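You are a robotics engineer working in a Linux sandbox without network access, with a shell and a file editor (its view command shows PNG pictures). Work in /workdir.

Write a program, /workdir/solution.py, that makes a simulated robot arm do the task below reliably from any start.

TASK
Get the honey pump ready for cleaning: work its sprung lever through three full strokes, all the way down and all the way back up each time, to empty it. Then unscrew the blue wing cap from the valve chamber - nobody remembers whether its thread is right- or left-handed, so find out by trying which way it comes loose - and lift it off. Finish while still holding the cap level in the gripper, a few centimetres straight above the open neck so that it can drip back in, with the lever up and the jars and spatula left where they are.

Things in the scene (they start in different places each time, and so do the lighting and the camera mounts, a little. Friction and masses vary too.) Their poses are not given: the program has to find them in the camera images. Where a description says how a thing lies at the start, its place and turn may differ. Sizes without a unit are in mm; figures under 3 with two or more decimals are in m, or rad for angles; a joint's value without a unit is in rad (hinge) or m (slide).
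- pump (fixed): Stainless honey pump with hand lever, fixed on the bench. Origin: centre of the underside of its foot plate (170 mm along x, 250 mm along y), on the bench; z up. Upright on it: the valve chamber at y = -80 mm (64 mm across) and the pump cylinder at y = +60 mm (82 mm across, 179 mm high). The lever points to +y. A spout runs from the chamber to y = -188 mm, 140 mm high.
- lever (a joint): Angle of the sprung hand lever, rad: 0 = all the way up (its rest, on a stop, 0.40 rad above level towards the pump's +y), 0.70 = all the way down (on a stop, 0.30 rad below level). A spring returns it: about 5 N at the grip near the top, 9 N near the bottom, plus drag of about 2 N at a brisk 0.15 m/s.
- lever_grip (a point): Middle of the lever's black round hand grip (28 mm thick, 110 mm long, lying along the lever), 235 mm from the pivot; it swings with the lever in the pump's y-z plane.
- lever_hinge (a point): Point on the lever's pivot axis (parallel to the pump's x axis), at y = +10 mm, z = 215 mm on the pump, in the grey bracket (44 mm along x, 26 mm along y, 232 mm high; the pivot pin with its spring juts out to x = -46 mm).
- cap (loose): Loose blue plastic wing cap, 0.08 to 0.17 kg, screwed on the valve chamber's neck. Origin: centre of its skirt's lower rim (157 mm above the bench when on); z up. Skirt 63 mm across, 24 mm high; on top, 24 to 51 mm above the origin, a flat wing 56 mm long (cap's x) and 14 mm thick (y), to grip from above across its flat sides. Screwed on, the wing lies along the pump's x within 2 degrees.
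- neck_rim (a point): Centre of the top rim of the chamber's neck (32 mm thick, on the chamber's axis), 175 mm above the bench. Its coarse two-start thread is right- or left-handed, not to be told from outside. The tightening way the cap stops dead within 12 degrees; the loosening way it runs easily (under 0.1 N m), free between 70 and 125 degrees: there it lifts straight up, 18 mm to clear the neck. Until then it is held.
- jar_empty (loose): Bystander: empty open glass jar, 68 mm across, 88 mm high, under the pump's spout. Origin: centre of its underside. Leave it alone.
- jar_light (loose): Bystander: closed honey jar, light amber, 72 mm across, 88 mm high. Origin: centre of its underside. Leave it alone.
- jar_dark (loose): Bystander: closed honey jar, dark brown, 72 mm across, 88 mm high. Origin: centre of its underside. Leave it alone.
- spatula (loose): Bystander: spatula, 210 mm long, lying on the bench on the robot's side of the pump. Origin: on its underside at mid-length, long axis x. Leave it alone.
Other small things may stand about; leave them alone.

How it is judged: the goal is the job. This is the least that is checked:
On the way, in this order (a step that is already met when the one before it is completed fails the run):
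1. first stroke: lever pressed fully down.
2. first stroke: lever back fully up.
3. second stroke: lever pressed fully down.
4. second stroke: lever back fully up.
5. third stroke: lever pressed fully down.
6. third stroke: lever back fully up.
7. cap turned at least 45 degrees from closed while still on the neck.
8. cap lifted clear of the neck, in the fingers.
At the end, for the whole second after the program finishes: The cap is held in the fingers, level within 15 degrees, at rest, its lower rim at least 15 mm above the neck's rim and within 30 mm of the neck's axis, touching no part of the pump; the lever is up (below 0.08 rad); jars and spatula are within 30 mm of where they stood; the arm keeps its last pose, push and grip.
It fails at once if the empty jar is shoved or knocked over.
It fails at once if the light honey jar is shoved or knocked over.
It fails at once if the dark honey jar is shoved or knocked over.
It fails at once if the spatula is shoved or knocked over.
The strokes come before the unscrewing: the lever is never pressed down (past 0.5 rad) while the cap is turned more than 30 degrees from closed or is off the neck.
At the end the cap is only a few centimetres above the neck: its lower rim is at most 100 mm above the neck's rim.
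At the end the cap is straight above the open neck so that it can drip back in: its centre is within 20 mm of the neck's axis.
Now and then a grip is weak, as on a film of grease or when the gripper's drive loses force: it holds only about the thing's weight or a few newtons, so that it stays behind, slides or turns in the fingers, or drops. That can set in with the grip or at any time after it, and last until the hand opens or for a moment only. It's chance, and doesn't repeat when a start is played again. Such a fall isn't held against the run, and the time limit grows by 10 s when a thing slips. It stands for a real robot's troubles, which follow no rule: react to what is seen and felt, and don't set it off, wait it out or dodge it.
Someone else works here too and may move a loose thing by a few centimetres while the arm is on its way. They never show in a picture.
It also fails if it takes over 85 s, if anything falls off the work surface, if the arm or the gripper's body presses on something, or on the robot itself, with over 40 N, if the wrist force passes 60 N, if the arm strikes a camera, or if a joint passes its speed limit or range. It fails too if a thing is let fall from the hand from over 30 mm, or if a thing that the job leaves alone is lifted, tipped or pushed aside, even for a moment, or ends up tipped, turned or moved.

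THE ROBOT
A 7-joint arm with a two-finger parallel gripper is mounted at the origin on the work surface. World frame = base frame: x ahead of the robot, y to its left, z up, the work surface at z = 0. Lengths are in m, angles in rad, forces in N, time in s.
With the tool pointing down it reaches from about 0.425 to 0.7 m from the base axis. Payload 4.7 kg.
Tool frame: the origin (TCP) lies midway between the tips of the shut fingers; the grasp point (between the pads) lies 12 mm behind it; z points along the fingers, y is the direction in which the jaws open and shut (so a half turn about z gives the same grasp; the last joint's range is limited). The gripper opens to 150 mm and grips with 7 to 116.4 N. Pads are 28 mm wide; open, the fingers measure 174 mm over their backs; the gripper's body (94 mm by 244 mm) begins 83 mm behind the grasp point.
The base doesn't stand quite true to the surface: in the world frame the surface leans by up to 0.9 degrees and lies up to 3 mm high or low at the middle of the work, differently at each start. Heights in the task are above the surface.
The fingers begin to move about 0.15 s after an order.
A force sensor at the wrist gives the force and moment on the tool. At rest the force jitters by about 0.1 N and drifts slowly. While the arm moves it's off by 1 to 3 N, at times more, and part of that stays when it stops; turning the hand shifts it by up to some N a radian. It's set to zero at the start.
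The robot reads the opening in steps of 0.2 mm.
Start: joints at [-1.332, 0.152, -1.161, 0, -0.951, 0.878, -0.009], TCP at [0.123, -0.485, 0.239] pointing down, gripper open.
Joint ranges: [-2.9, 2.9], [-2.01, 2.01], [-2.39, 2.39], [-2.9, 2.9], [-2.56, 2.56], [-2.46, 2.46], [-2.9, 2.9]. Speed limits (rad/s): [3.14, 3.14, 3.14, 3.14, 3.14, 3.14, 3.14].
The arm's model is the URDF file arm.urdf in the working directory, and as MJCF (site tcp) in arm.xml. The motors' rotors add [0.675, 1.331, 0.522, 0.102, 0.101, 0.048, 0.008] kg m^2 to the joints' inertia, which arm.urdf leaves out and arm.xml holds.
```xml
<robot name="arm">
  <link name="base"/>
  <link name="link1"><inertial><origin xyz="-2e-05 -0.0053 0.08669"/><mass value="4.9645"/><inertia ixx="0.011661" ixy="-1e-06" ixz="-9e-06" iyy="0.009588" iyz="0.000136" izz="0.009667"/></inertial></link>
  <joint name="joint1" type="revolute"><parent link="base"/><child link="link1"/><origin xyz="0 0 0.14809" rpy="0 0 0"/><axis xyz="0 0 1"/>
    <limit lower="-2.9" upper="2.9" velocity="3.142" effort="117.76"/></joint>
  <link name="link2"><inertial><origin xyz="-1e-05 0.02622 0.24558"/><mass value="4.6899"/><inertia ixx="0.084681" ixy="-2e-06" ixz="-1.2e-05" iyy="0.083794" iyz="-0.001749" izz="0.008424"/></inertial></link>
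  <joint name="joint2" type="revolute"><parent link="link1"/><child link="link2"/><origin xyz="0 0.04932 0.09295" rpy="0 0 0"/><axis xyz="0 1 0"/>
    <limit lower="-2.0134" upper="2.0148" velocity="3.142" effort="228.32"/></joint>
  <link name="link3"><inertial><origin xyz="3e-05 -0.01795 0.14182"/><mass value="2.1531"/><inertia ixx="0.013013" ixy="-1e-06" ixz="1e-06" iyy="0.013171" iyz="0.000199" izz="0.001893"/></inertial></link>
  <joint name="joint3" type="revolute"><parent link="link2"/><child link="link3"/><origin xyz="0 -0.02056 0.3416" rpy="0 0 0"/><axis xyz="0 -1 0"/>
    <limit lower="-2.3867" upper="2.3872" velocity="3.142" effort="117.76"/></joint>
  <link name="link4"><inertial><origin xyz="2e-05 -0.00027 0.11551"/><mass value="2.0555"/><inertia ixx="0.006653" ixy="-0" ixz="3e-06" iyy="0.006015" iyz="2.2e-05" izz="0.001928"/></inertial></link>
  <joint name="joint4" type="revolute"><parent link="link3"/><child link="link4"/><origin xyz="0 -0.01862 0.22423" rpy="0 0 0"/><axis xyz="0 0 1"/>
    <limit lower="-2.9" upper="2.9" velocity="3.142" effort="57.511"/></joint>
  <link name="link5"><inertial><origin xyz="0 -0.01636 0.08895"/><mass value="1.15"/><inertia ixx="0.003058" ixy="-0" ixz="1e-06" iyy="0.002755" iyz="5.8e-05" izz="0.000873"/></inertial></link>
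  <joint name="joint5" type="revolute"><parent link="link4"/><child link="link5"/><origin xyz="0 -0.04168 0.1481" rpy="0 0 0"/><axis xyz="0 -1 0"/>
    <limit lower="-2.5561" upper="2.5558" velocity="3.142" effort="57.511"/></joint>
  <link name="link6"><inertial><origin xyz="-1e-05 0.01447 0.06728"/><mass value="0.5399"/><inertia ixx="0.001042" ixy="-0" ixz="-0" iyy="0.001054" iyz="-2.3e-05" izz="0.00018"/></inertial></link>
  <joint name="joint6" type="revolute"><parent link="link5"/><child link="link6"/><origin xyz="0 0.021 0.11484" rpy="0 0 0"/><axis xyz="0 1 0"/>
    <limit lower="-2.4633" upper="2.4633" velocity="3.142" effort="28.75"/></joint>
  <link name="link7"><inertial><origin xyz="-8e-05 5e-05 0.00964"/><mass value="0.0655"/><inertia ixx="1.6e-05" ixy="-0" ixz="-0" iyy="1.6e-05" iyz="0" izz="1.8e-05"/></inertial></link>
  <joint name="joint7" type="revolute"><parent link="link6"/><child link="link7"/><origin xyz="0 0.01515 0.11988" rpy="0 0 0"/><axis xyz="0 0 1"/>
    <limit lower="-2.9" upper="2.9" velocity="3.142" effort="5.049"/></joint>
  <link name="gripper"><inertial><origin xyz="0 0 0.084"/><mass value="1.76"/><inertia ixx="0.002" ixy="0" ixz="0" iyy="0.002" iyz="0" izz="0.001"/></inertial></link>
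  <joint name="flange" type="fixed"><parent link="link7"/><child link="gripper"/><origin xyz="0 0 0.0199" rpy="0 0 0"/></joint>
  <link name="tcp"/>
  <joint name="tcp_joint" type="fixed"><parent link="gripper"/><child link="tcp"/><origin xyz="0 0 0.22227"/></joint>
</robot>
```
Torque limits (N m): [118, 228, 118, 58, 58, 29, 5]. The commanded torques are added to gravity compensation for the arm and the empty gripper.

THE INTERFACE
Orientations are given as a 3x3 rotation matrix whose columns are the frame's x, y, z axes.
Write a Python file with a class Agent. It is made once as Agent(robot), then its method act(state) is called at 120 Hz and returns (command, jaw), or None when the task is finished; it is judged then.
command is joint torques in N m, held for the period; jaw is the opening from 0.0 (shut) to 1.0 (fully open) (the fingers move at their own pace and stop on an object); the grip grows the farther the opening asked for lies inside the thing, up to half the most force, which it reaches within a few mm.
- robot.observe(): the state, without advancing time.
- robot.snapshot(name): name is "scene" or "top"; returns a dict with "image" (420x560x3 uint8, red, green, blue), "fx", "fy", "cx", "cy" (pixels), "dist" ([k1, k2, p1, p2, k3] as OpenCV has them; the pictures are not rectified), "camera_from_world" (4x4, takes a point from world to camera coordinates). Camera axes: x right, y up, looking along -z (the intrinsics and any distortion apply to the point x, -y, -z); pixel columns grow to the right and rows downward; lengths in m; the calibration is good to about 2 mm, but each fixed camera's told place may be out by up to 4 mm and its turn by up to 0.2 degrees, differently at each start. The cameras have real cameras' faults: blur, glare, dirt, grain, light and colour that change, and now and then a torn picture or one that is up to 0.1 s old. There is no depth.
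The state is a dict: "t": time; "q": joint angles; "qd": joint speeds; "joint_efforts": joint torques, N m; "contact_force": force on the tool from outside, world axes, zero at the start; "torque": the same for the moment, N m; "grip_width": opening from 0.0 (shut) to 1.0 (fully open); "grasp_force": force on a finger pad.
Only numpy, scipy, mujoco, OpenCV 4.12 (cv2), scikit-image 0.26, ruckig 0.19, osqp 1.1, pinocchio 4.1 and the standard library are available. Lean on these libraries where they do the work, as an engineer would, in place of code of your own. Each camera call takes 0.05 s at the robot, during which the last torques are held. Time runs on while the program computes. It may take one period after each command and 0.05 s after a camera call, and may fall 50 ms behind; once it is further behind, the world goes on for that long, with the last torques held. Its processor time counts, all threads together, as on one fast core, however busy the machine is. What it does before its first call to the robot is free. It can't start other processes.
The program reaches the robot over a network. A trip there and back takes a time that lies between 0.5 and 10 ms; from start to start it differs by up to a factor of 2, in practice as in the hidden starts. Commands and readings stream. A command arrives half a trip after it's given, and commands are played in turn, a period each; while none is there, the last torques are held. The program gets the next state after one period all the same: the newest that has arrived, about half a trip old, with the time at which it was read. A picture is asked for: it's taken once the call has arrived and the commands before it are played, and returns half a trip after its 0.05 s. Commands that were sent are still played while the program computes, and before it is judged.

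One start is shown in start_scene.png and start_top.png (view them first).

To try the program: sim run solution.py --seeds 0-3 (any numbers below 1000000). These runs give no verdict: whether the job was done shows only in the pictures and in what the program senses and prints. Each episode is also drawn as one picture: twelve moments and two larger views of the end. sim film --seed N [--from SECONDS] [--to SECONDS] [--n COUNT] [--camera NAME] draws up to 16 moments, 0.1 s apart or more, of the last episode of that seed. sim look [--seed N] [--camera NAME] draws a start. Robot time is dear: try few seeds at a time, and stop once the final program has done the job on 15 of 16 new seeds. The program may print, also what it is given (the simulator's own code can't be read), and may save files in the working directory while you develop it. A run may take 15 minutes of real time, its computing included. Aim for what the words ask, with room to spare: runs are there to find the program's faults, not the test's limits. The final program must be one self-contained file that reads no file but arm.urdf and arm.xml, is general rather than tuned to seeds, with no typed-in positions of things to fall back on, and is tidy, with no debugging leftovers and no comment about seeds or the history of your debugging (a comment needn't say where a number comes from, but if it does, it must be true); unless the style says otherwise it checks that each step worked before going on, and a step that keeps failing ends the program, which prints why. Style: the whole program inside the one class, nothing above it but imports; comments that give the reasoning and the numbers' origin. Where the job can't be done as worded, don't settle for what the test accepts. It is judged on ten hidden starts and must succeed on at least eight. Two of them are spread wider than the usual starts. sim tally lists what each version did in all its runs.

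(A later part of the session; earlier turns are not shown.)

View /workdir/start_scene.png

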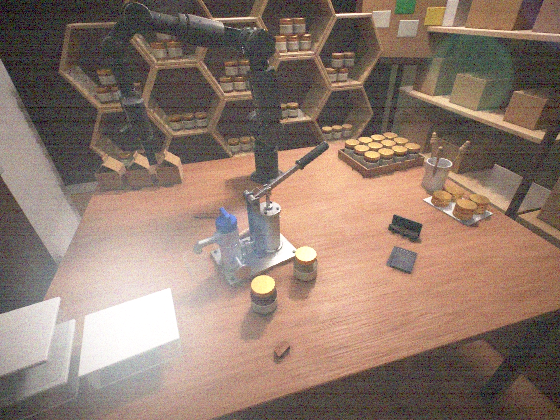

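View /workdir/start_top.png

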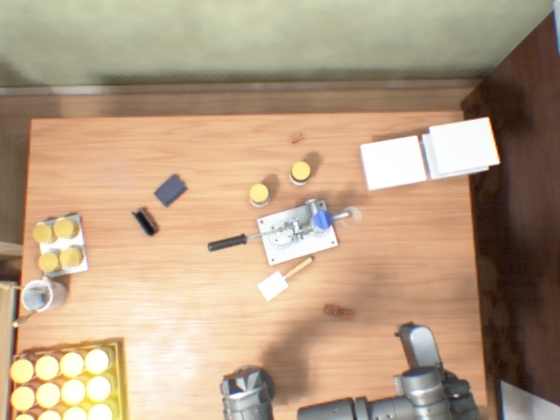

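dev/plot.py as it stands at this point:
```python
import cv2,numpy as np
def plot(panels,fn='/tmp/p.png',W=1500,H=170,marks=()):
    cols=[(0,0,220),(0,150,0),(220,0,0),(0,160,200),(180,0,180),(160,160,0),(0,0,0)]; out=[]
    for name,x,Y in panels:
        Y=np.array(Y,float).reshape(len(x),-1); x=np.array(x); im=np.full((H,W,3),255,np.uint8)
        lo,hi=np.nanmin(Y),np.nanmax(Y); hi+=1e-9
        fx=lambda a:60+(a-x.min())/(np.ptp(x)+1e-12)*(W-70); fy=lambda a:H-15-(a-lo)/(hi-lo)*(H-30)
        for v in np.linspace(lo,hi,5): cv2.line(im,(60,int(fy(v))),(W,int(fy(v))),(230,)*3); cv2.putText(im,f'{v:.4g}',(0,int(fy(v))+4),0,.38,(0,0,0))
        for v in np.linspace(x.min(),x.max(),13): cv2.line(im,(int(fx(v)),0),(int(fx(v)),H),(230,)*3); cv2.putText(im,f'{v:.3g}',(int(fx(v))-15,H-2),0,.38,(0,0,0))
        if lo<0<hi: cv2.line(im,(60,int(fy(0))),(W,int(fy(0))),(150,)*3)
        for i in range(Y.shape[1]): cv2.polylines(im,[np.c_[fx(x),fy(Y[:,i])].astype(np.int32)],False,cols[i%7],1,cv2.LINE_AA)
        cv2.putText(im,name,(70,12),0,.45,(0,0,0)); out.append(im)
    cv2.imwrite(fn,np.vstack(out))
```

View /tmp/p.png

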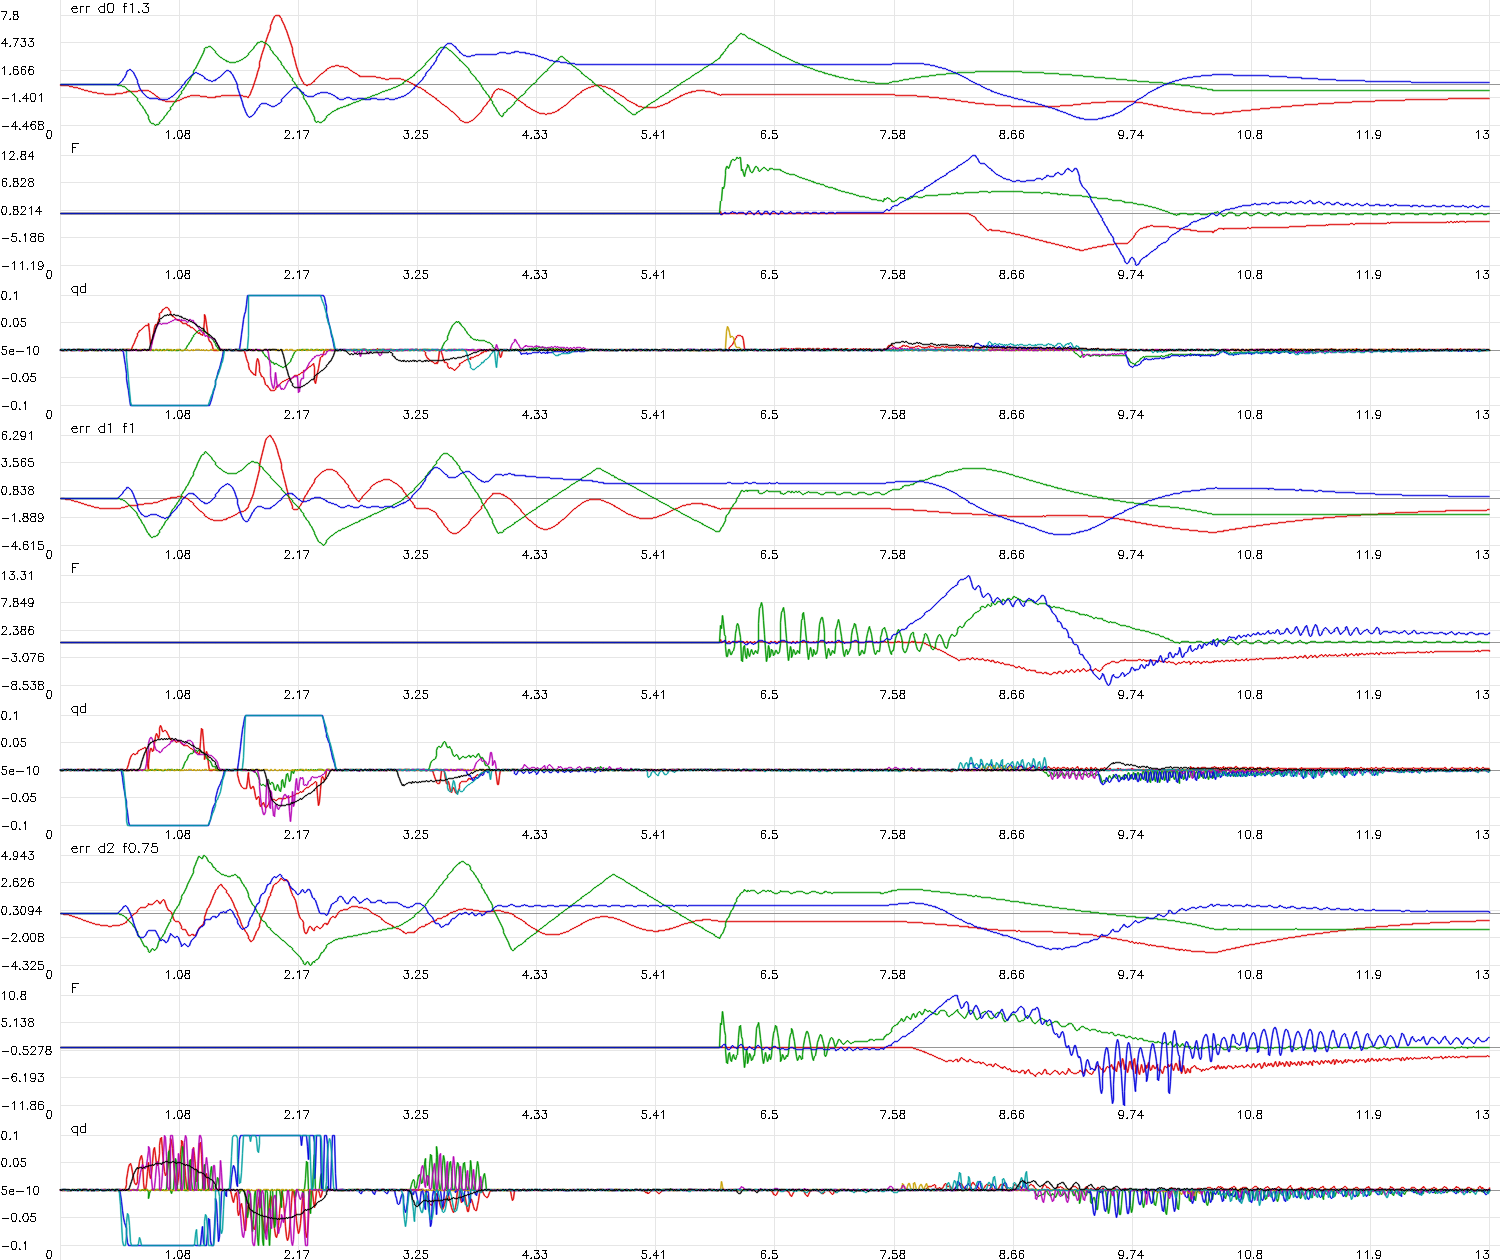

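```bash
cd /workdir; cat > solution.py <<'E'
import cv2
import mujoco
import numpy as np
from scipy.ndimage import maximum_filter
from scipy.optimize import least_squares
from scipy.spatial.transform import Rotation


class Agent:
    class Abort(Exception):
        """A step has failed for good."""

    DT = 1 / 120
    UP = np.array([0.0, 0.0, 1.0])

    HINGE = np.array([0.0, 0.010, 0.215])
    LEVER_REST, LEVER_TRAVEL, LEVER_ARM, GRIP_RADIUS = 0.40, 0.70, 0.235, 0.014
    CAP_SEAT = np.array([0.0, -0.080, 0.157])
    SKIRT_HEIGHT, WING_THICKNESS, NECK_OVERLAP = 0.024, 0.014, 0.018
    JAW_SPAN = 0.150

    KP = np.array([900, 2000, 1100, 180, 220, 90, 10.0])
    KD = np.array([36, 65, 28, 4, 4.5, 2, 0.25])
    COULOMB = np.array([4.1, 8.0, 6.5, 2.5, 2.0, 1.15, 0.18])
    VISCOUS = np.array([1, 1, 1, 1, 1, 0.5, 0.4])
    BLEND = np.array([0.8, 0.1, 0.1, 0.8, 0.1, 0.6, DT])

    def __init__(self, robot):
        cv2.setNumThreads(1)
        self.robot = robot
        self.model = mujoco.MjModel.from_xml_path("arm.xml")
        self.data = mujoco.MjData(self.model)
        self.state = None
        self.jaw = 1.0
        self.script = self.job()

    def act(self, state):
        self.sense(state)
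        try:
            next(self.script)
        except StopIteration:
            return None
        except self.Abort as why:
            print(f"Stopped at {state['t']:.1f} s: {why}")
            return None
        return self.servo(), self.jaw

    # ------------------------------------------------------------------ the job
    def job(self):
        yield from self.find_pump()
        yield from self.work_lever()
        yield from self.remove_cap()

    def lever_point(self, angle):
        slope = self.LEVER_REST - angle
        return self.HINGE + self.LEVER_ARM * np.array([0, np.cos(slope), np.sin(slope)])

    def work_lever(self):
        clear = -0.10
        for lean in np.arange(0, 0.5, 0.1):
            grip = self.place(self.pump, self.lever_point(clear))
            tangent = np.cross(grip, self.UP) / np.hypot(*grip[:2])
            hand = Rotation.from_rotvec(lean * tangent).as_matrix() @ self.hand_down(self.pump[5])
            tip = lambda a: self.place(self.pump, self.lever_point(a)) - self.GRIP_RADIUS * hand[:, 2] + 0.005 * self.UP
            if self.solve(tip(clear) + 0.04 * self.UP, hand) is not None:
                break
        else:
            raise self.Abort("the lever is out of reach")
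        print("lean", lean)
        self.jaw = 0.0
        above = tip(clear) + 0.02 * self.UP
        yield from self.move_line(np.r_[self.goal[:2], above[2]], 0.2)
        yield from self.move_joints(self.solve(above, hand))
        yield from self.move_line(tip(clear), 0.06)
        for stroke in range(3):
            yield from self.tare()
            for a in self.ramp(clear, 0.62, 0.45):
                yield from self.step(tip(a))
                if self.force[2] > 25:
                    break
            while self.force[2] < 18 and a < 0.78:
                a += 0.08 * self.DT
                yield from self.step(tip(a))
            yield from self.wait(0.2)
            print("bottom", a, self.force, (self.tcp - tip(0.7)) * 1e3)
            for b in self.ramp(a, clear, 0.4):
                yield from self.step(tip(b))

    def remove_cap(self):
        seat = self.place(self.pump, self.CAP_SEAT)
        top = seat + self.SKIRT_HEIGHT * self.UP
        self.jaw = 0.042 / self.JAW_SPAN
        yield from self.move_line(self.goal + 0.02 * self.UP, 0.1)
        yaw = self.pump[5]
        yield from self.move_joints(self.solve(top + 0.09 * self.UP, self.hand_down(yaw)))
        yield from self.move_line(top + 0.012 * self.UP, 0.07)
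        yield from self.tare()
        while self.force[2] < 4 and self.goal[2] > top[2] - 0.012:
            yield from self.step(self.goal - 0.012 * self.DT * self.UP)
        print("touch", (self.tcp - top) * 1e3)
        yield from self.move_line(np.r_[self.goal[:2], self.tcp[2] + 0.003], 0.02)
        yield from self.tare()
        self.jaw = 0.0
        for _ in range(150):
            yield from self.step(self.comply())
        print("grip", self.width, self.state["grasp_force"], (self.tcp - top) * 1e3)
        way = 1
        for a in self.ramp(0, 0.45, 0.4):
            yield from self.step(self.comply(), self.hand_down(yaw + a))
            if self.twist < -0.5:
                way = -1
                break
        print("way", way, a)
        for a in self.ramp(a, way * 2.27, 0.6):
            yield from self.step(self.comply(), self.hand_down(yaw + a))
        print("turned", (self.tcp - top) * 1e3)
        yield from self.wait(0.5)
        start = self.goal.copy()
        for h in self.ramp(0, 0.048, 0.025):
            yield from self.step(start + h * self.UP)
            if self.force[2] < -20:
                print("held")
                break
        yield from self.wait(1.0)
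        self.last = self.look()
        print("end", (self.tcp - top) * 1e3, self.force, self.width)

    # ------------------------------------------------------------------ motion
    def hand_down(self, yaw):
        c, s = np.cos(yaw), np.sin(yaw)
        return np.array([[-c, -s, 0], [-s, c, 0], [0, 0, -1.0]])

    def ramp(self, start, end, speed):
        """Minimum-jerk values from start to end, one a period, at this mean speed."""
        n = int(max(abs(end - start) / speed, 0.25) / self.DT)
        u = np.arange(1, n + 1) / n
        return start + (end - start) * u ** 3 * (10 - 15 * u + 6 * u * u)

    def wait(self, seconds):
        for _ in range(round(seconds / self.DT)):
            yield

    def tare(self):
        yield from self.wait(0.15)
        samples = []
        for _ in self.wait(0.3):
            samples.append(self.wrench.copy())
            yield
        self.zero = np.mean(samples, axis=0)

    def comply(self, pull=0.0):
        load = self.force + pull * self.UP
        speed = 0.0008 * (load - np.clip(load, -1.5, 1.5))
        return self.goal + np.clip(speed, -0.015, 0.015) * self.DT

    def step(self, point, hand=None):
        self.goal = point
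        if hand is not None:
            self.hand = hand
        self.q_goal, _ = self.newton(self.q_goal, point, self.hand)
        yield

    def move_line(self, point, speed):
        start = self.goal.copy()
        length = np.linalg.norm(point - start) + 1e-9
        for d in self.ramp(0, length, speed):
            yield from self.step(start + (point - start) * d / length)

    def move_joints(self, q):
        start = self.q_goal.copy()
        span = np.max(np.abs(q - start) / [0.55, 0.4, 0.4, 0.5, 0.5, 0.5, 1.0]) + 0.3
        for u in self.ramp(0, 1, 1 / span):
            self.q_goal = start + (q - start) * u
            yield
        self.goal, self.hand = self.forward(q)

    def forward(self, q):
        self.data.qpos[:] = q
        mujoco.mj_kinematics(self.model, self.data)
        return self.data.site_xpos[0].copy(), self.data.site_xmat[0].reshape(3, 3).copy()

    def newton(self, q, point, hand, drift=0.0):
        p, r = self.forward(q)
        mujoco.mj_comPos(self.model, self.data)
        jac = np.zeros((6, 7))
        mujoco.mj_jacSite(self.model, self.data, jac[:3], jac[3:], 0)
        error = np.r_[point - p, Rotation.from_matrix(hand @ r.T).as_rotvec()]
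        inverse = jac.T @ np.linalg.inv(jac @ jac.T + 1e-4 * np.eye(6))
        drift = drift * np.ones(7)
        dq = drift + inverse @ (error - jac @ drift)
        return q + dq / max(1, np.abs(dq).max() / 0.2), np.linalg.norm(error)

    def solve(self, point, hand):
        bearing = np.arctan2(point[1], point[0])
        turn = (bearing - np.arctan2(-hand[0, 1], hand[1, 1]) + np.pi) % (2 * np.pi) - np.pi
        posture = np.array([bearing, 0.3, -1.05, 0, -0.9, 0.9, turn])
        q = posture
        for i in range(30):
            q, error = self.newton(q, point, hand, 0.3 * (posture - q) * (i < 20))
        return q if error < 1e-4 and q[2] < -0.3 else None

    def sense(self, state):
        reading = np.r_[state["contact_force"], state["torque"]]
        if self.state is None:
            self.q_goal, self.q_last, self.q_motor = (np.array(state["q"]) for _ in range(3))
            self.goal, self.hand = self.forward(self.q_goal)
            self.qd_goal, self.integral = np.zeros(7), np.zeros(7)
            self.wrench, self.zero = reading.copy(), np.zeros(6)
        self.state = state
        self.wrench += 0.25 * (reading - self.wrench)
        self.force, self.twist = (self.wrench - self.zero)[:3], (self.wrench - self.zero)[5]
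        self.width = state["grip_width"] * self.JAW_SPAN
        self.tcp, _ = self.forward(state["q"])
        self.q_motor += state["qd"] * self.DT
        self.q_motor += (state["q"] - self.q_motor) * self.DT / self.BLEND

    def servo(self):
        change = 0.4 * ((self.q_goal - self.q_last) / self.DT - self.qd_goal)
        self.qd_goal += change
        self.q_last = self.q_goal.copy()
        self.data.qpos[:] = self.q_goal
        mujoco.mj_forward(self.model, self.data)
        inertial = np.zeros(7)
        mujoco.mj_mulM(self.model, self.data, inertial, np.clip(change / self.DT, -4, 4))
        friction = self.COULOMB + 0.14 * np.abs(self.data.qfrc_bias)
        error = self.q_goal - self.q_motor
        self.integral += 2 * self.KP * (error - np.clip(error, -3e-4, 3e-4)) * self.DT
        self.integral = np.clip(self.integral, -0.6 * friction, 0.6 * friction)
        return (inertial + self.KP * error + self.KD * (self.qd_goal - self.state["qd"]) + self.integral
                + 0.7 * friction * np.tanh(self.qd_goal / 0.01 + error / 0.006) + self.VISCOUS * self.qd_goal)

    # ------------------------------------------------------------------ vision
    def find_pump(self):
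        yield from self.wait(0.1)
        self.shapes = self.build_shapes()
        views = self.look(5)
        self.pump, scores = self.fit_pump(views, self.search_pump(views))
        print("pump", self.pump.round(4), np.round(scores, 2))
        self.first = views
        yield

    def build_shapes(self):
        def box(centre, half):
            return centre + np.array(half) * (2 * np.array(list(np.ndindex(2, 2, 2))) - 1)

        def rod(a, b, radius):
            a, b, x = np.array(a, float), np.array(b, float), np.array([1.0, 0, 0])
            t = np.linspace(0, 2 * np.pi, 16, endpoint=False)[:, None]
            ring = radius * (np.cos(t) * x + np.sin(t) * np.cross(b - a, x) / np.linalg.norm(b - a))
            return np.vstack([a + ring, b + ring])

        along = (self.lever_point(0) - self.HINGE) / self.LEVER_ARM
        seat = self.CAP_SEAT
        return {
            "steel": [box([0, 0, 0.005], [0.085, 0.125, 0.005]), rod([0, -0.08, 0], seat, 0.032),
                      rod([0, 0.06, 0], [0, 0.06, 0.179], 0.041), box([0, 0.01, 0.116], [0.022, 0.013, 0.116]),
                      rod(self.HINGE, self.HINGE + 0.18 * along, 0.006),
                      rod([0, -0.08, 0.13], [0, -0.188, 0.13], 0.01)],
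            "grip": [rod(self.HINGE + 0.18 * along, self.HINGE + 0.29 * along, self.GRIP_RADIUS)],
            "cap": [rod(seat, seat + self.SKIRT_HEIGHT * self.UP, 0.0315),
                    box(seat + 0.0375 * self.UP, [0.028, 0.007, 0.0135])]}

    def look(self, count=3, names=("scene", "top")):
        views = []
        for name in names:
            shots = [self.robot.snapshot(name) for _ in range(count)]
            image = np.median([shot["image"] for shot in shots], axis=0).astype(np.float32)
            r, g, b = cv2.split(cv2.GaussianBlur(image, (0, 0), 0.7))
            views.append(dict(shots[0], blue=(b - np.maximum(r, g)) / (r + g + b + 30), dark=-np.log(r + 10)))
        return views

    def place(self, pose, points):
        return Rotation.from_euler("xyz", pose[3:6]).apply(points) + pose[:3]

    def project(self, view, points):
        transform = view["camera_from_world"]
        local = (np.atleast_2d(points) @ transform[:3, :3].T + transform[:3, 3]) * [1, -1, -1]
        matrix = np.array([[view["fx"], 0, view["cx"]], [0, view["fy"], view["cy"]], [0, 0, 1]])
        return cv2.projectPoints(local, np.zeros(3), np.zeros(3), matrix, np.asarray(view["dist"], float))[0][:, 0]

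    def draw(self, view, pose, levels):
        image = np.zeros(view["blue"].shape, np.uint8)
        for part, level in levels.items():
            for solid in self.shapes[part]:
                corners = np.round(self.project(view, self.place(pose, solid)) * 16).astype(np.int32)
                cv2.fillConvexPoly(image, cv2.convexHull(corners), level, cv2.LINE_AA, 4)
        return image

    LEVELS = {"steel": 120, "grip": 120, "cap": 255}

    def search_pump(self, views):
        x, y = np.meshgrid(np.arange(0.2, 0.9, 0.006), np.arange(-0.6, 0.6, 0.006))
        grid = np.c_[x.ravel(), y.ravel(), np.full(x.size, self.CAP_SEAT[2] + self.SKIRT_HEIGHT)]
        votes = 0
        for view in views:
            spots = cv2.GaussianBlur(view["blue"], (0, 0), 4) - cv2.GaussianBlur(view["blue"], (0, 0), 12)
            pixels = self.project(view, grid).astype(np.float32).reshape(*x.shape, 2)
            seen = cv2.remap(spots, pixels, None, cv2.INTER_LINEAR)
            votes = votes + seen / seen.max()
        peaks = np.flatnonzero(maximum_filter(votes, 9) == votes)
        best, best_score = None, -np.inf
        for spot in grid[peaks[np.argsort(-votes.flat[peaks])[:4]]]:
            for yaw in np.radians(np.arange(-180, 180, 8)):
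                pose = np.array([0, 0, 0, 0, 0, yaw])
                pose[:2] = (spot - self.place(pose, self.CAP_SEAT))[:2]
                score = 0
                for view in views:
                    u, v = np.clip(self.project(view, spot)[0].astype(int), 0, np.array(view["blue"].shape[::-1]) - 1)
                    window = np.s_[max(v - 100, 0):v + 100:2, max(u - 140, 0):u + 140:2]
                    drawn = self.draw(view, pose, self.LEVELS)[window].astype(np.float32)
                    score += cv2.matchTemplate(view["blue"][window].copy(), drawn, cv2.TM_CCOEFF_NORMED)[0, 0]
                if score > best_score:
                    best, best_score = pose, score
        return best

    def match(self, view, pose, part, reach):
        outline = self.project(view, self.place(pose, np.vstack(self.shapes[part])))
        u0, v0 = np.maximum(np.floor(outline.min(0)).astype(int) - 4, reach)
        u1, v1 = np.minimum(np.ceil(outline.max(0)).astype(int) + 5, np.array(view["blue"].shape[::-1]) - reach)
        if min(u1 - u0, v1 - v0) < 8:
            return np.zeros(2), 0.0
        cues = {"blue": self.LEVELS, "dark": {"grip": 255}} if part == "grip" else {"blue": self.LEVELS}
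        fit = 0
        for cue, levels in cues.items():
            drawn = cv2.GaussianBlur(self.draw(view, pose, levels)[v0:v1, u0:u1].astype(np.float32), (0, 0), 1)
            seen = view[cue][v0 - reach:v1 + reach, u0 - reach:u1 + reach]
            fit = fit + cv2.matchTemplate(seen, drawn, cv2.TM_CCOEFF_NORMED) / len(cues)
        fine = cv2.resize(fit, None, fx=8, fy=8, interpolation=cv2.INTER_CUBIC)
        _, score, _, at = cv2.minMaxLoc(fine)
        return (np.array(at) + 0.5) / 8 - 0.5 - reach, score

    def fit_pump(self, views, pose):
        centres = {"steel": np.zeros(3), "grip": self.lever_point(0), "cap": self.CAP_SEAT + self.SKIRT_HEIGHT * self.UP}
        for reach in (12, 6, 4):
            sightings, scores = [], []
            for i, view in enumerate(views):
                for part, centre in centres.items():
                    shift, score = self.match(view, pose, part, reach)
                    point = self.place(pose, centre)
                    pixel = self.project(view, point)[0]
                    scale = abs(view["camera_from_world"][2] @ np.r_[point, 1]) / view["fx"]
                    weight = np.eye(2) * np.clip((score - 0.3) / 0.5, 0, 1) / 0.0015
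                    if part == "grip":
                        axis = pixel - self.project(view, self.place(pose, self.HINGE))[0]
                        weight = weight @ (np.eye(2) - 0.8 * np.outer(axis, axis) / (axis @ axis))
                    sightings.append((i, centre, pixel + shift, scale, weight))
                    scores.append(score)

            def residuals(z):
                offsets = z[6:].reshape(-1, 2)
                misses = [weight @ ((self.project(views[i], self.place(z, centre))[0] - pixel) * scale + offsets[i])
                          for i, centre, pixel, scale, weight in sightings]
                return np.r_[np.ravel(misses), z[2] / 0.002, z[3:5] / 0.007, z[6:] / 0.003]

            pose = least_squares(residuals, np.r_[pose, np.zeros(4)], loss="soft_l1", x_scale=0.01, ftol=1e-4).x[:6]
        return pose, np.reshape(scores, (len(views), -1))
E
cat > dev/logged.py <<'E'
import numpy as np, pickle, time, sys, os
ns={}; exec(compile(open('/workdir/solution.py').read(),'solution.py','exec'),ns)
class Agent(ns['Agent']):
    def __init__(s,r):
        super().__init__(r); s.log=[]; s.views=[]
    def look(s,*a,**k):
        v=super().look(*a,**k); s.views.append((s.state['t'],s.state['q'],v)); return v
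    def act(s,st):
        out=super().act(st)
        s.log.append(dict(st,tcp=s.tcp,goal=s.forward(s.q_goal)[0],qg=s.q_goal.copy(),F=s.force,tw=s.twist,jaw=s.jaw))
        if out is None:
            f=f'/workdir/dev/log_{time.time():.3f}.pkl'; pickle.dump(dict(log=s.log,views=s.views,pump=getattr(s,'pump',None)),open(f,'wb')); print('LOG',f)
        return out
E
cat > dev/go.sh <<'E'
#!/bin/bash
cd /workdir; sim run ${2:-dev/logged.py} --seeds $1 | tee /tmp/run.log | grep -v LOG
awk '/^seed [0-9]+:/{s=$2; sub(":","",s)} /LOG/{print $2, "dev/L" s ".pkl"}' /tmp/run.log | while read a b; do mv $a $b; done
E
chmod +x dev/go.sh; cat > dev/show.py <<'E'
import pickle,numpy as np,sys
sys.path.insert(0,'dev'); from plot import plot
D=pickle.load(open(f'dev/L{sys.argv[1]}.pkl','rb')); a,b=(float(x) for x in sys.argv[2:4]) if len(sys.argv)>2 else (0,999)
L=[l for l in D['log'] if a<=l['t']<=b]; g=lambda k:np.array([l[k] for l in L]); t=g('t')
tcp=g('tcp')
plot([('z',t,np.c_[tcp[:,2],g('goal')[:,2]]*1e3),('xy-end',t,np.clip((tcp-tcp[-1])[:,:2]*1e3,-15,15)),('err',t,(tcp-g('goal'))*1e3),('F',t,g('F')),('twist',t,g('tw')),('q7',t,np.c_[g('q')[:,6],g('qg')[:,6]]),('qd',t,np.clip(g('qd')[:,:6],-.5,.5)),('width/gf',t,np.c_[np.minimum(g('grip_width')*150,60),g('grasp_force')])],H=160)
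E
dev/go.sh 2; python dev/show.py 2
```

View /tmp/p.png

```text
seed 2: ran (39.51 s, 0.68 s of it while the program computed)
  peaks (forces smoothed over 0.04 s; joint_speed as a share of its limit): {'wrist_N': 24.22, 'joint_speed': 0.37}
  printed:
    pump [ 5.285e-01 -9.230e-02  2.000e-04  1.100e-02  1.000e-04 -2.391e-01] [[0.8  0.68 0.95]
     [0.93 0.89 0.95]]
    lean 0.0
    bottom 0.7526666666666741 [ 1.20052173 13.72821144 19.69682322] [ 3.13519843  3.87180246 -7.59204785]
    bottom 0.7513333333333407 [ 1.39353084 11.12766831 19.40280498] [ 3.74454966  3.26427836 -7.28417179]
    bottom 0.7520000000000074 [ 1.30814305 13.21176285 19.18294275] [ 3.65626927  4.08300711 -7.53501566]
    touch [ 0.39318827  1.26768352 -0.81862992]
    grip 0.013863696985862895 58.0710643529892 [ 0.47074791 -0.32535803  1.17885351]
    way -1 0.18462544446514287
    turned [-1.9992215  -0.15068079  3.04572326]
    end [-1.65123274e+00 -1.54850628e-02  5.05722826e+01] [-0.79750668 -1.43100551 -1.41655504] 0.013863696985862895
seed 2 drawn, picture: /workdir/pics/film_19_2.png
1 run
```

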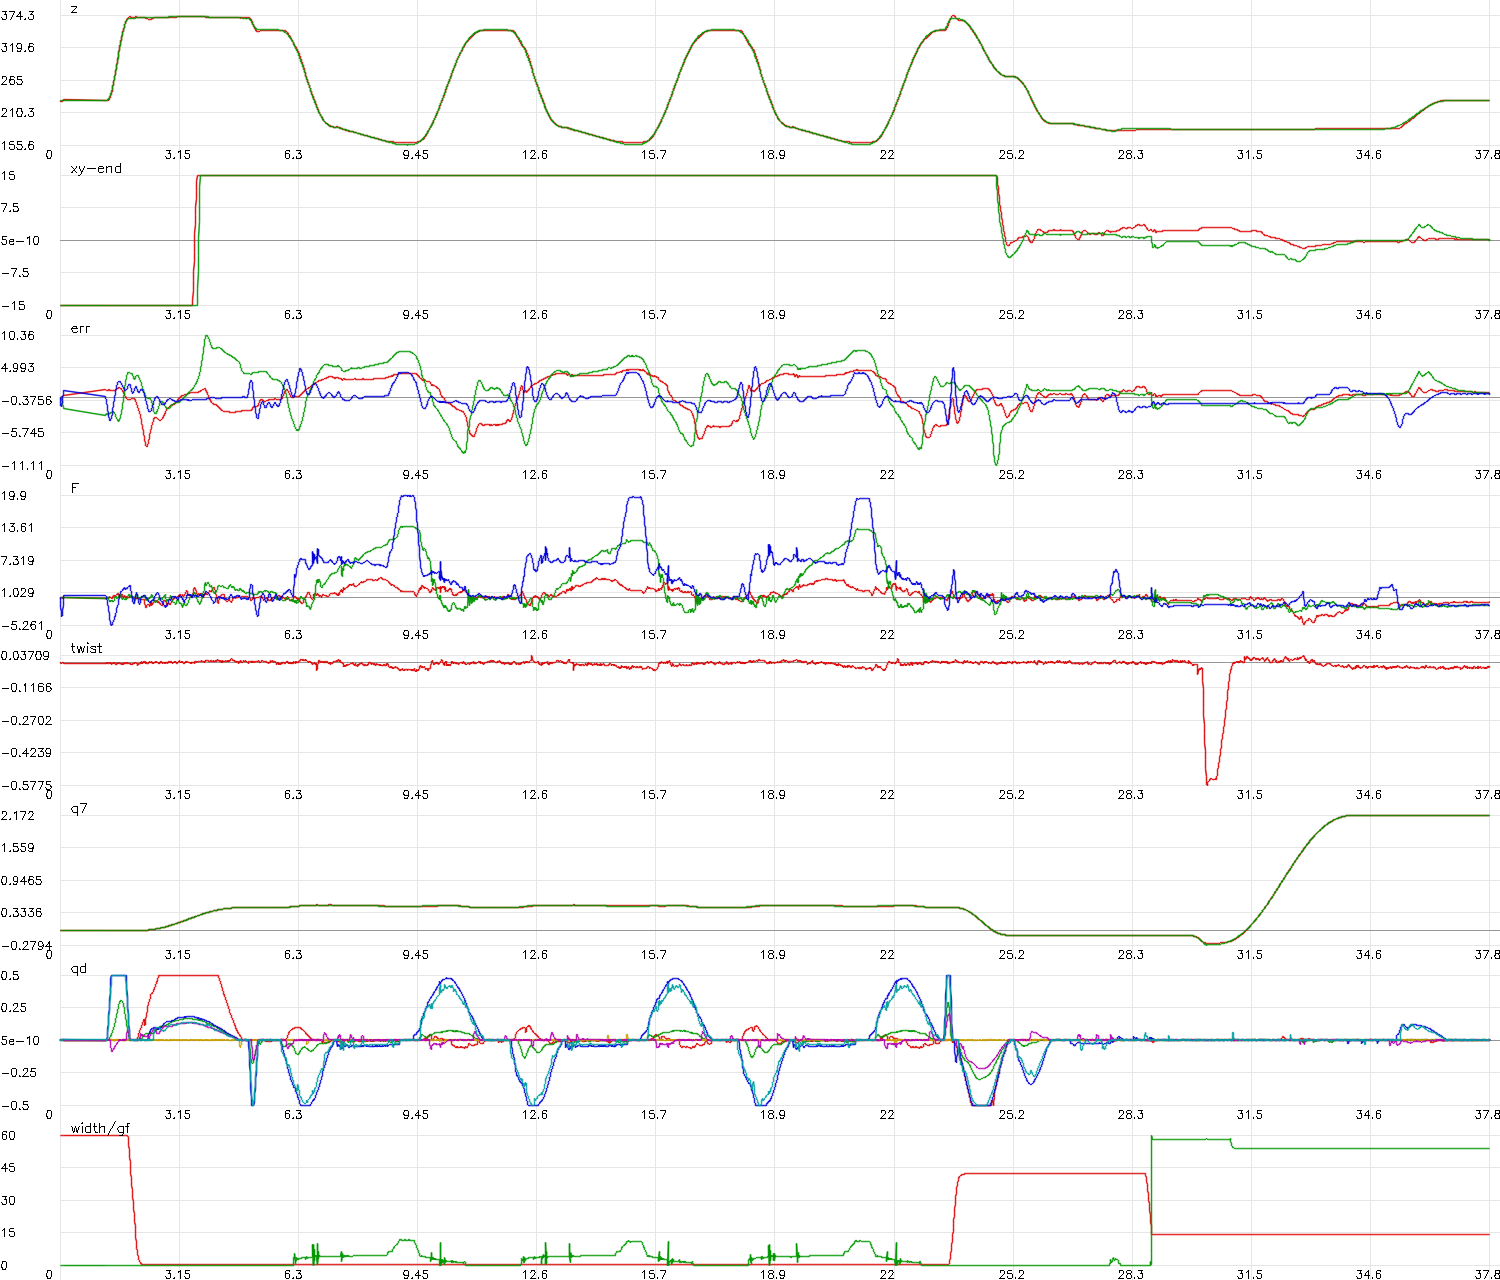

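View /workdir/pics/film_19_2.png

```bash
cd /workdir; python dev/show.py 2 27 38; sim film --seed 2 --from 5.9 --to 9.6 --n 4
```

View /tmp/p.png

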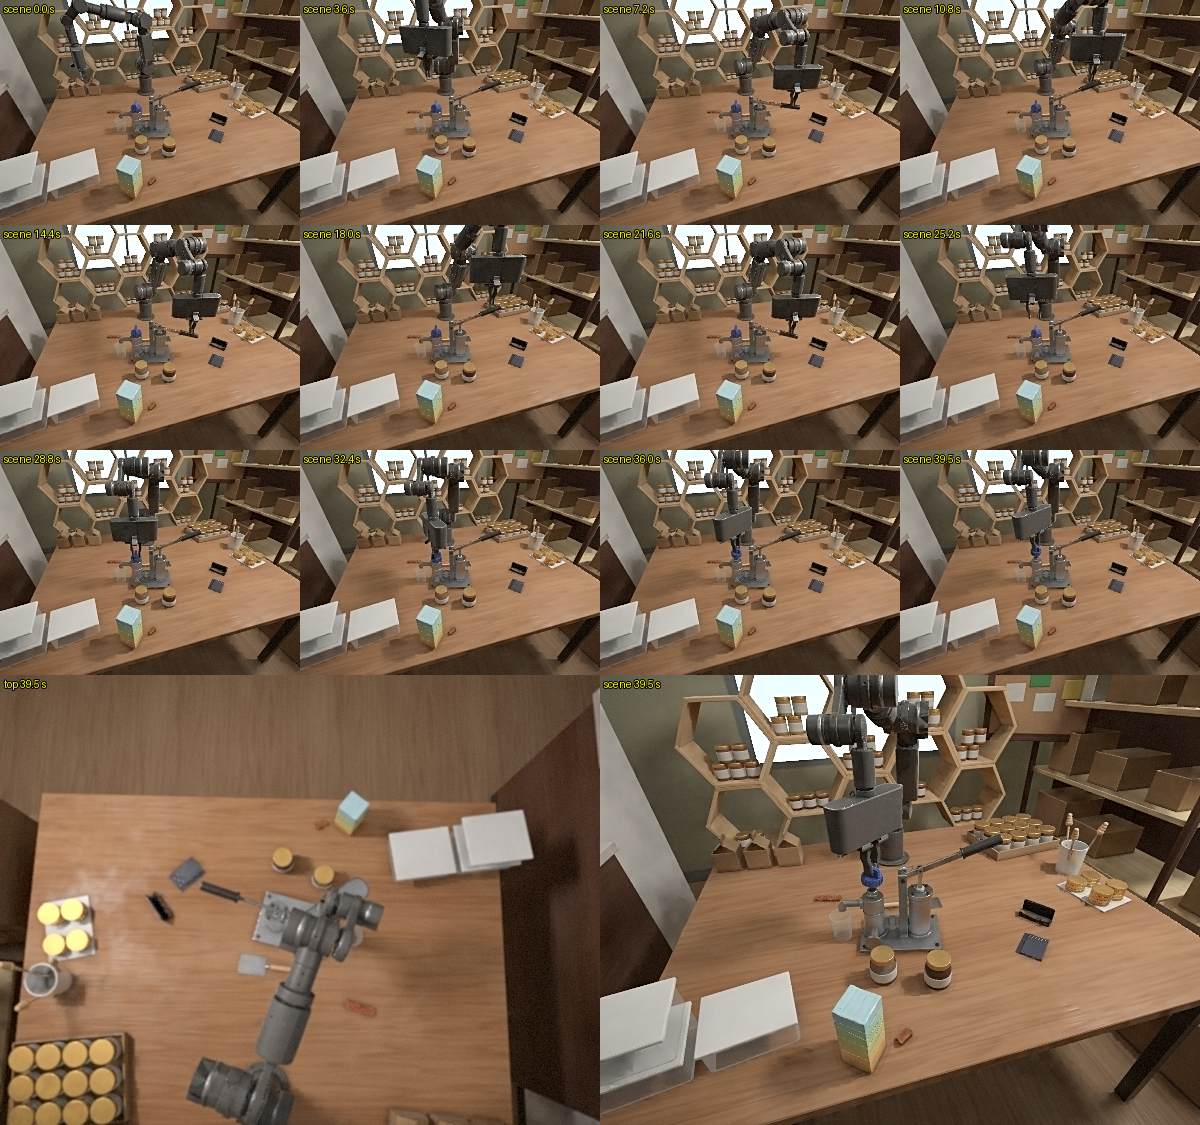

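```text
picture: /workdir/pics/part_0_2.png
```

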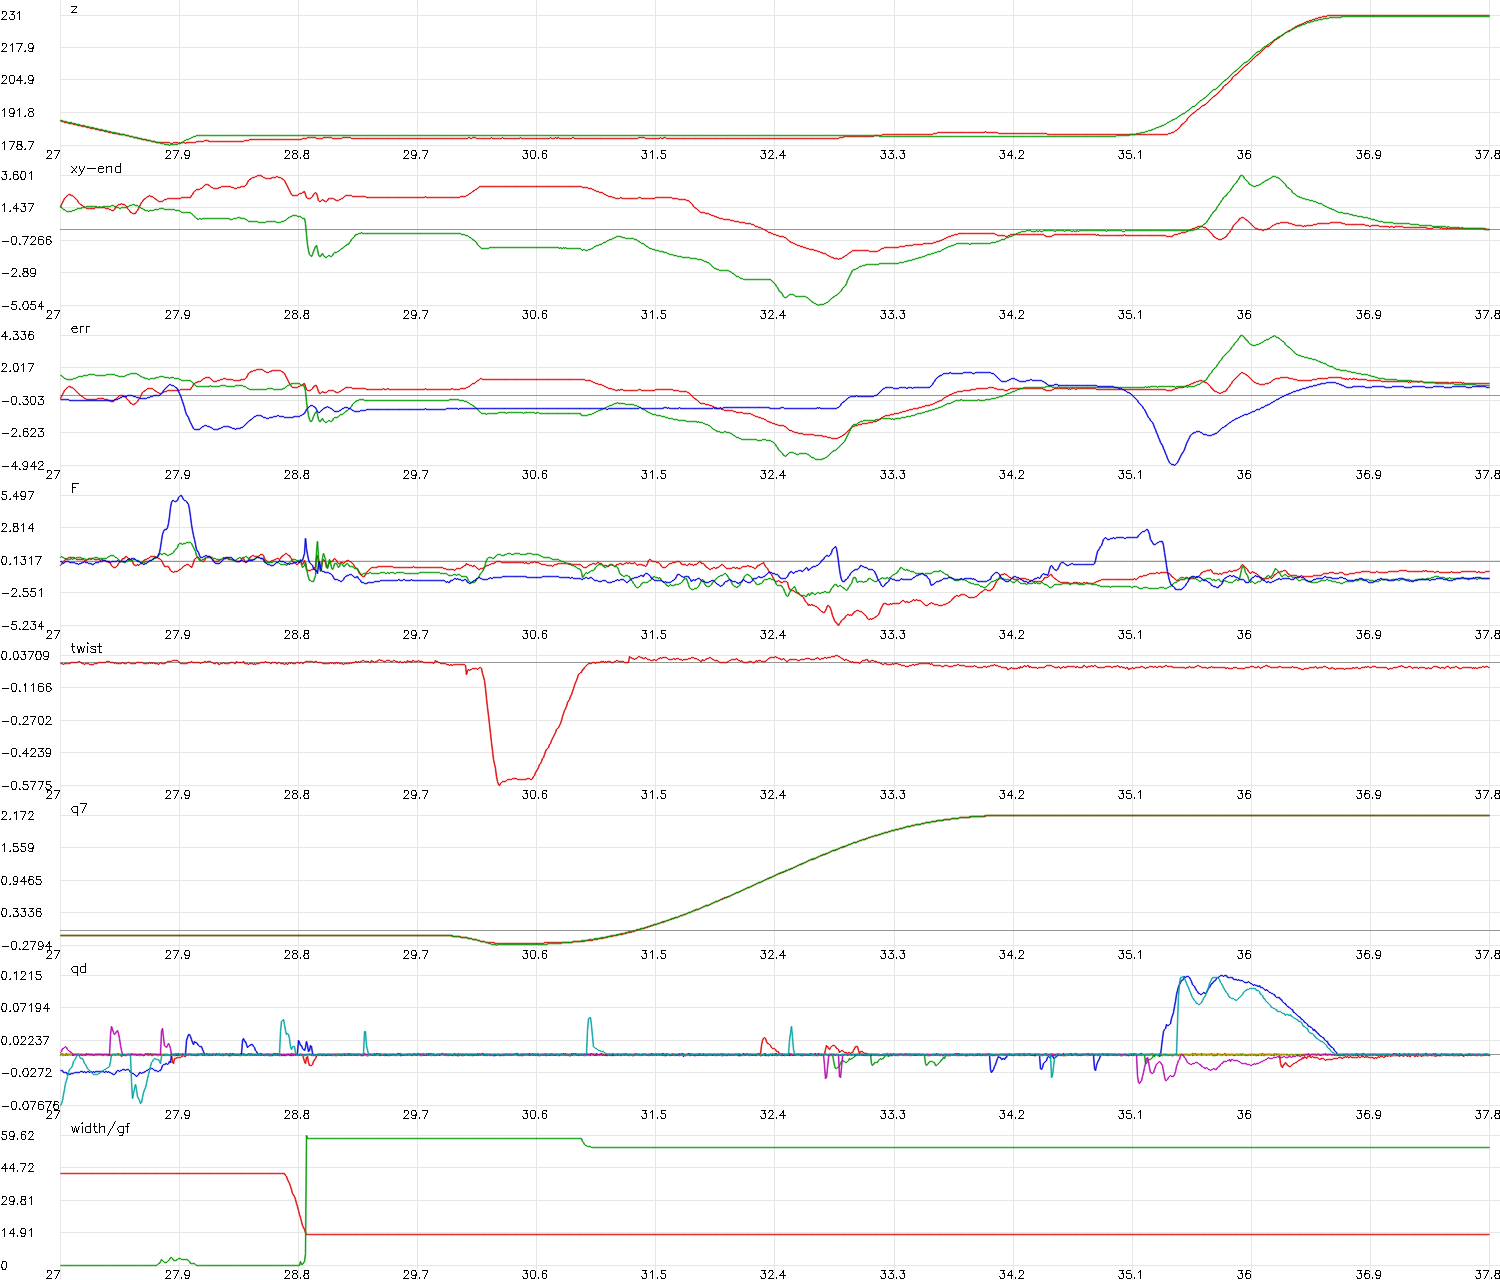

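View /workdir/pics/part_0_2.png

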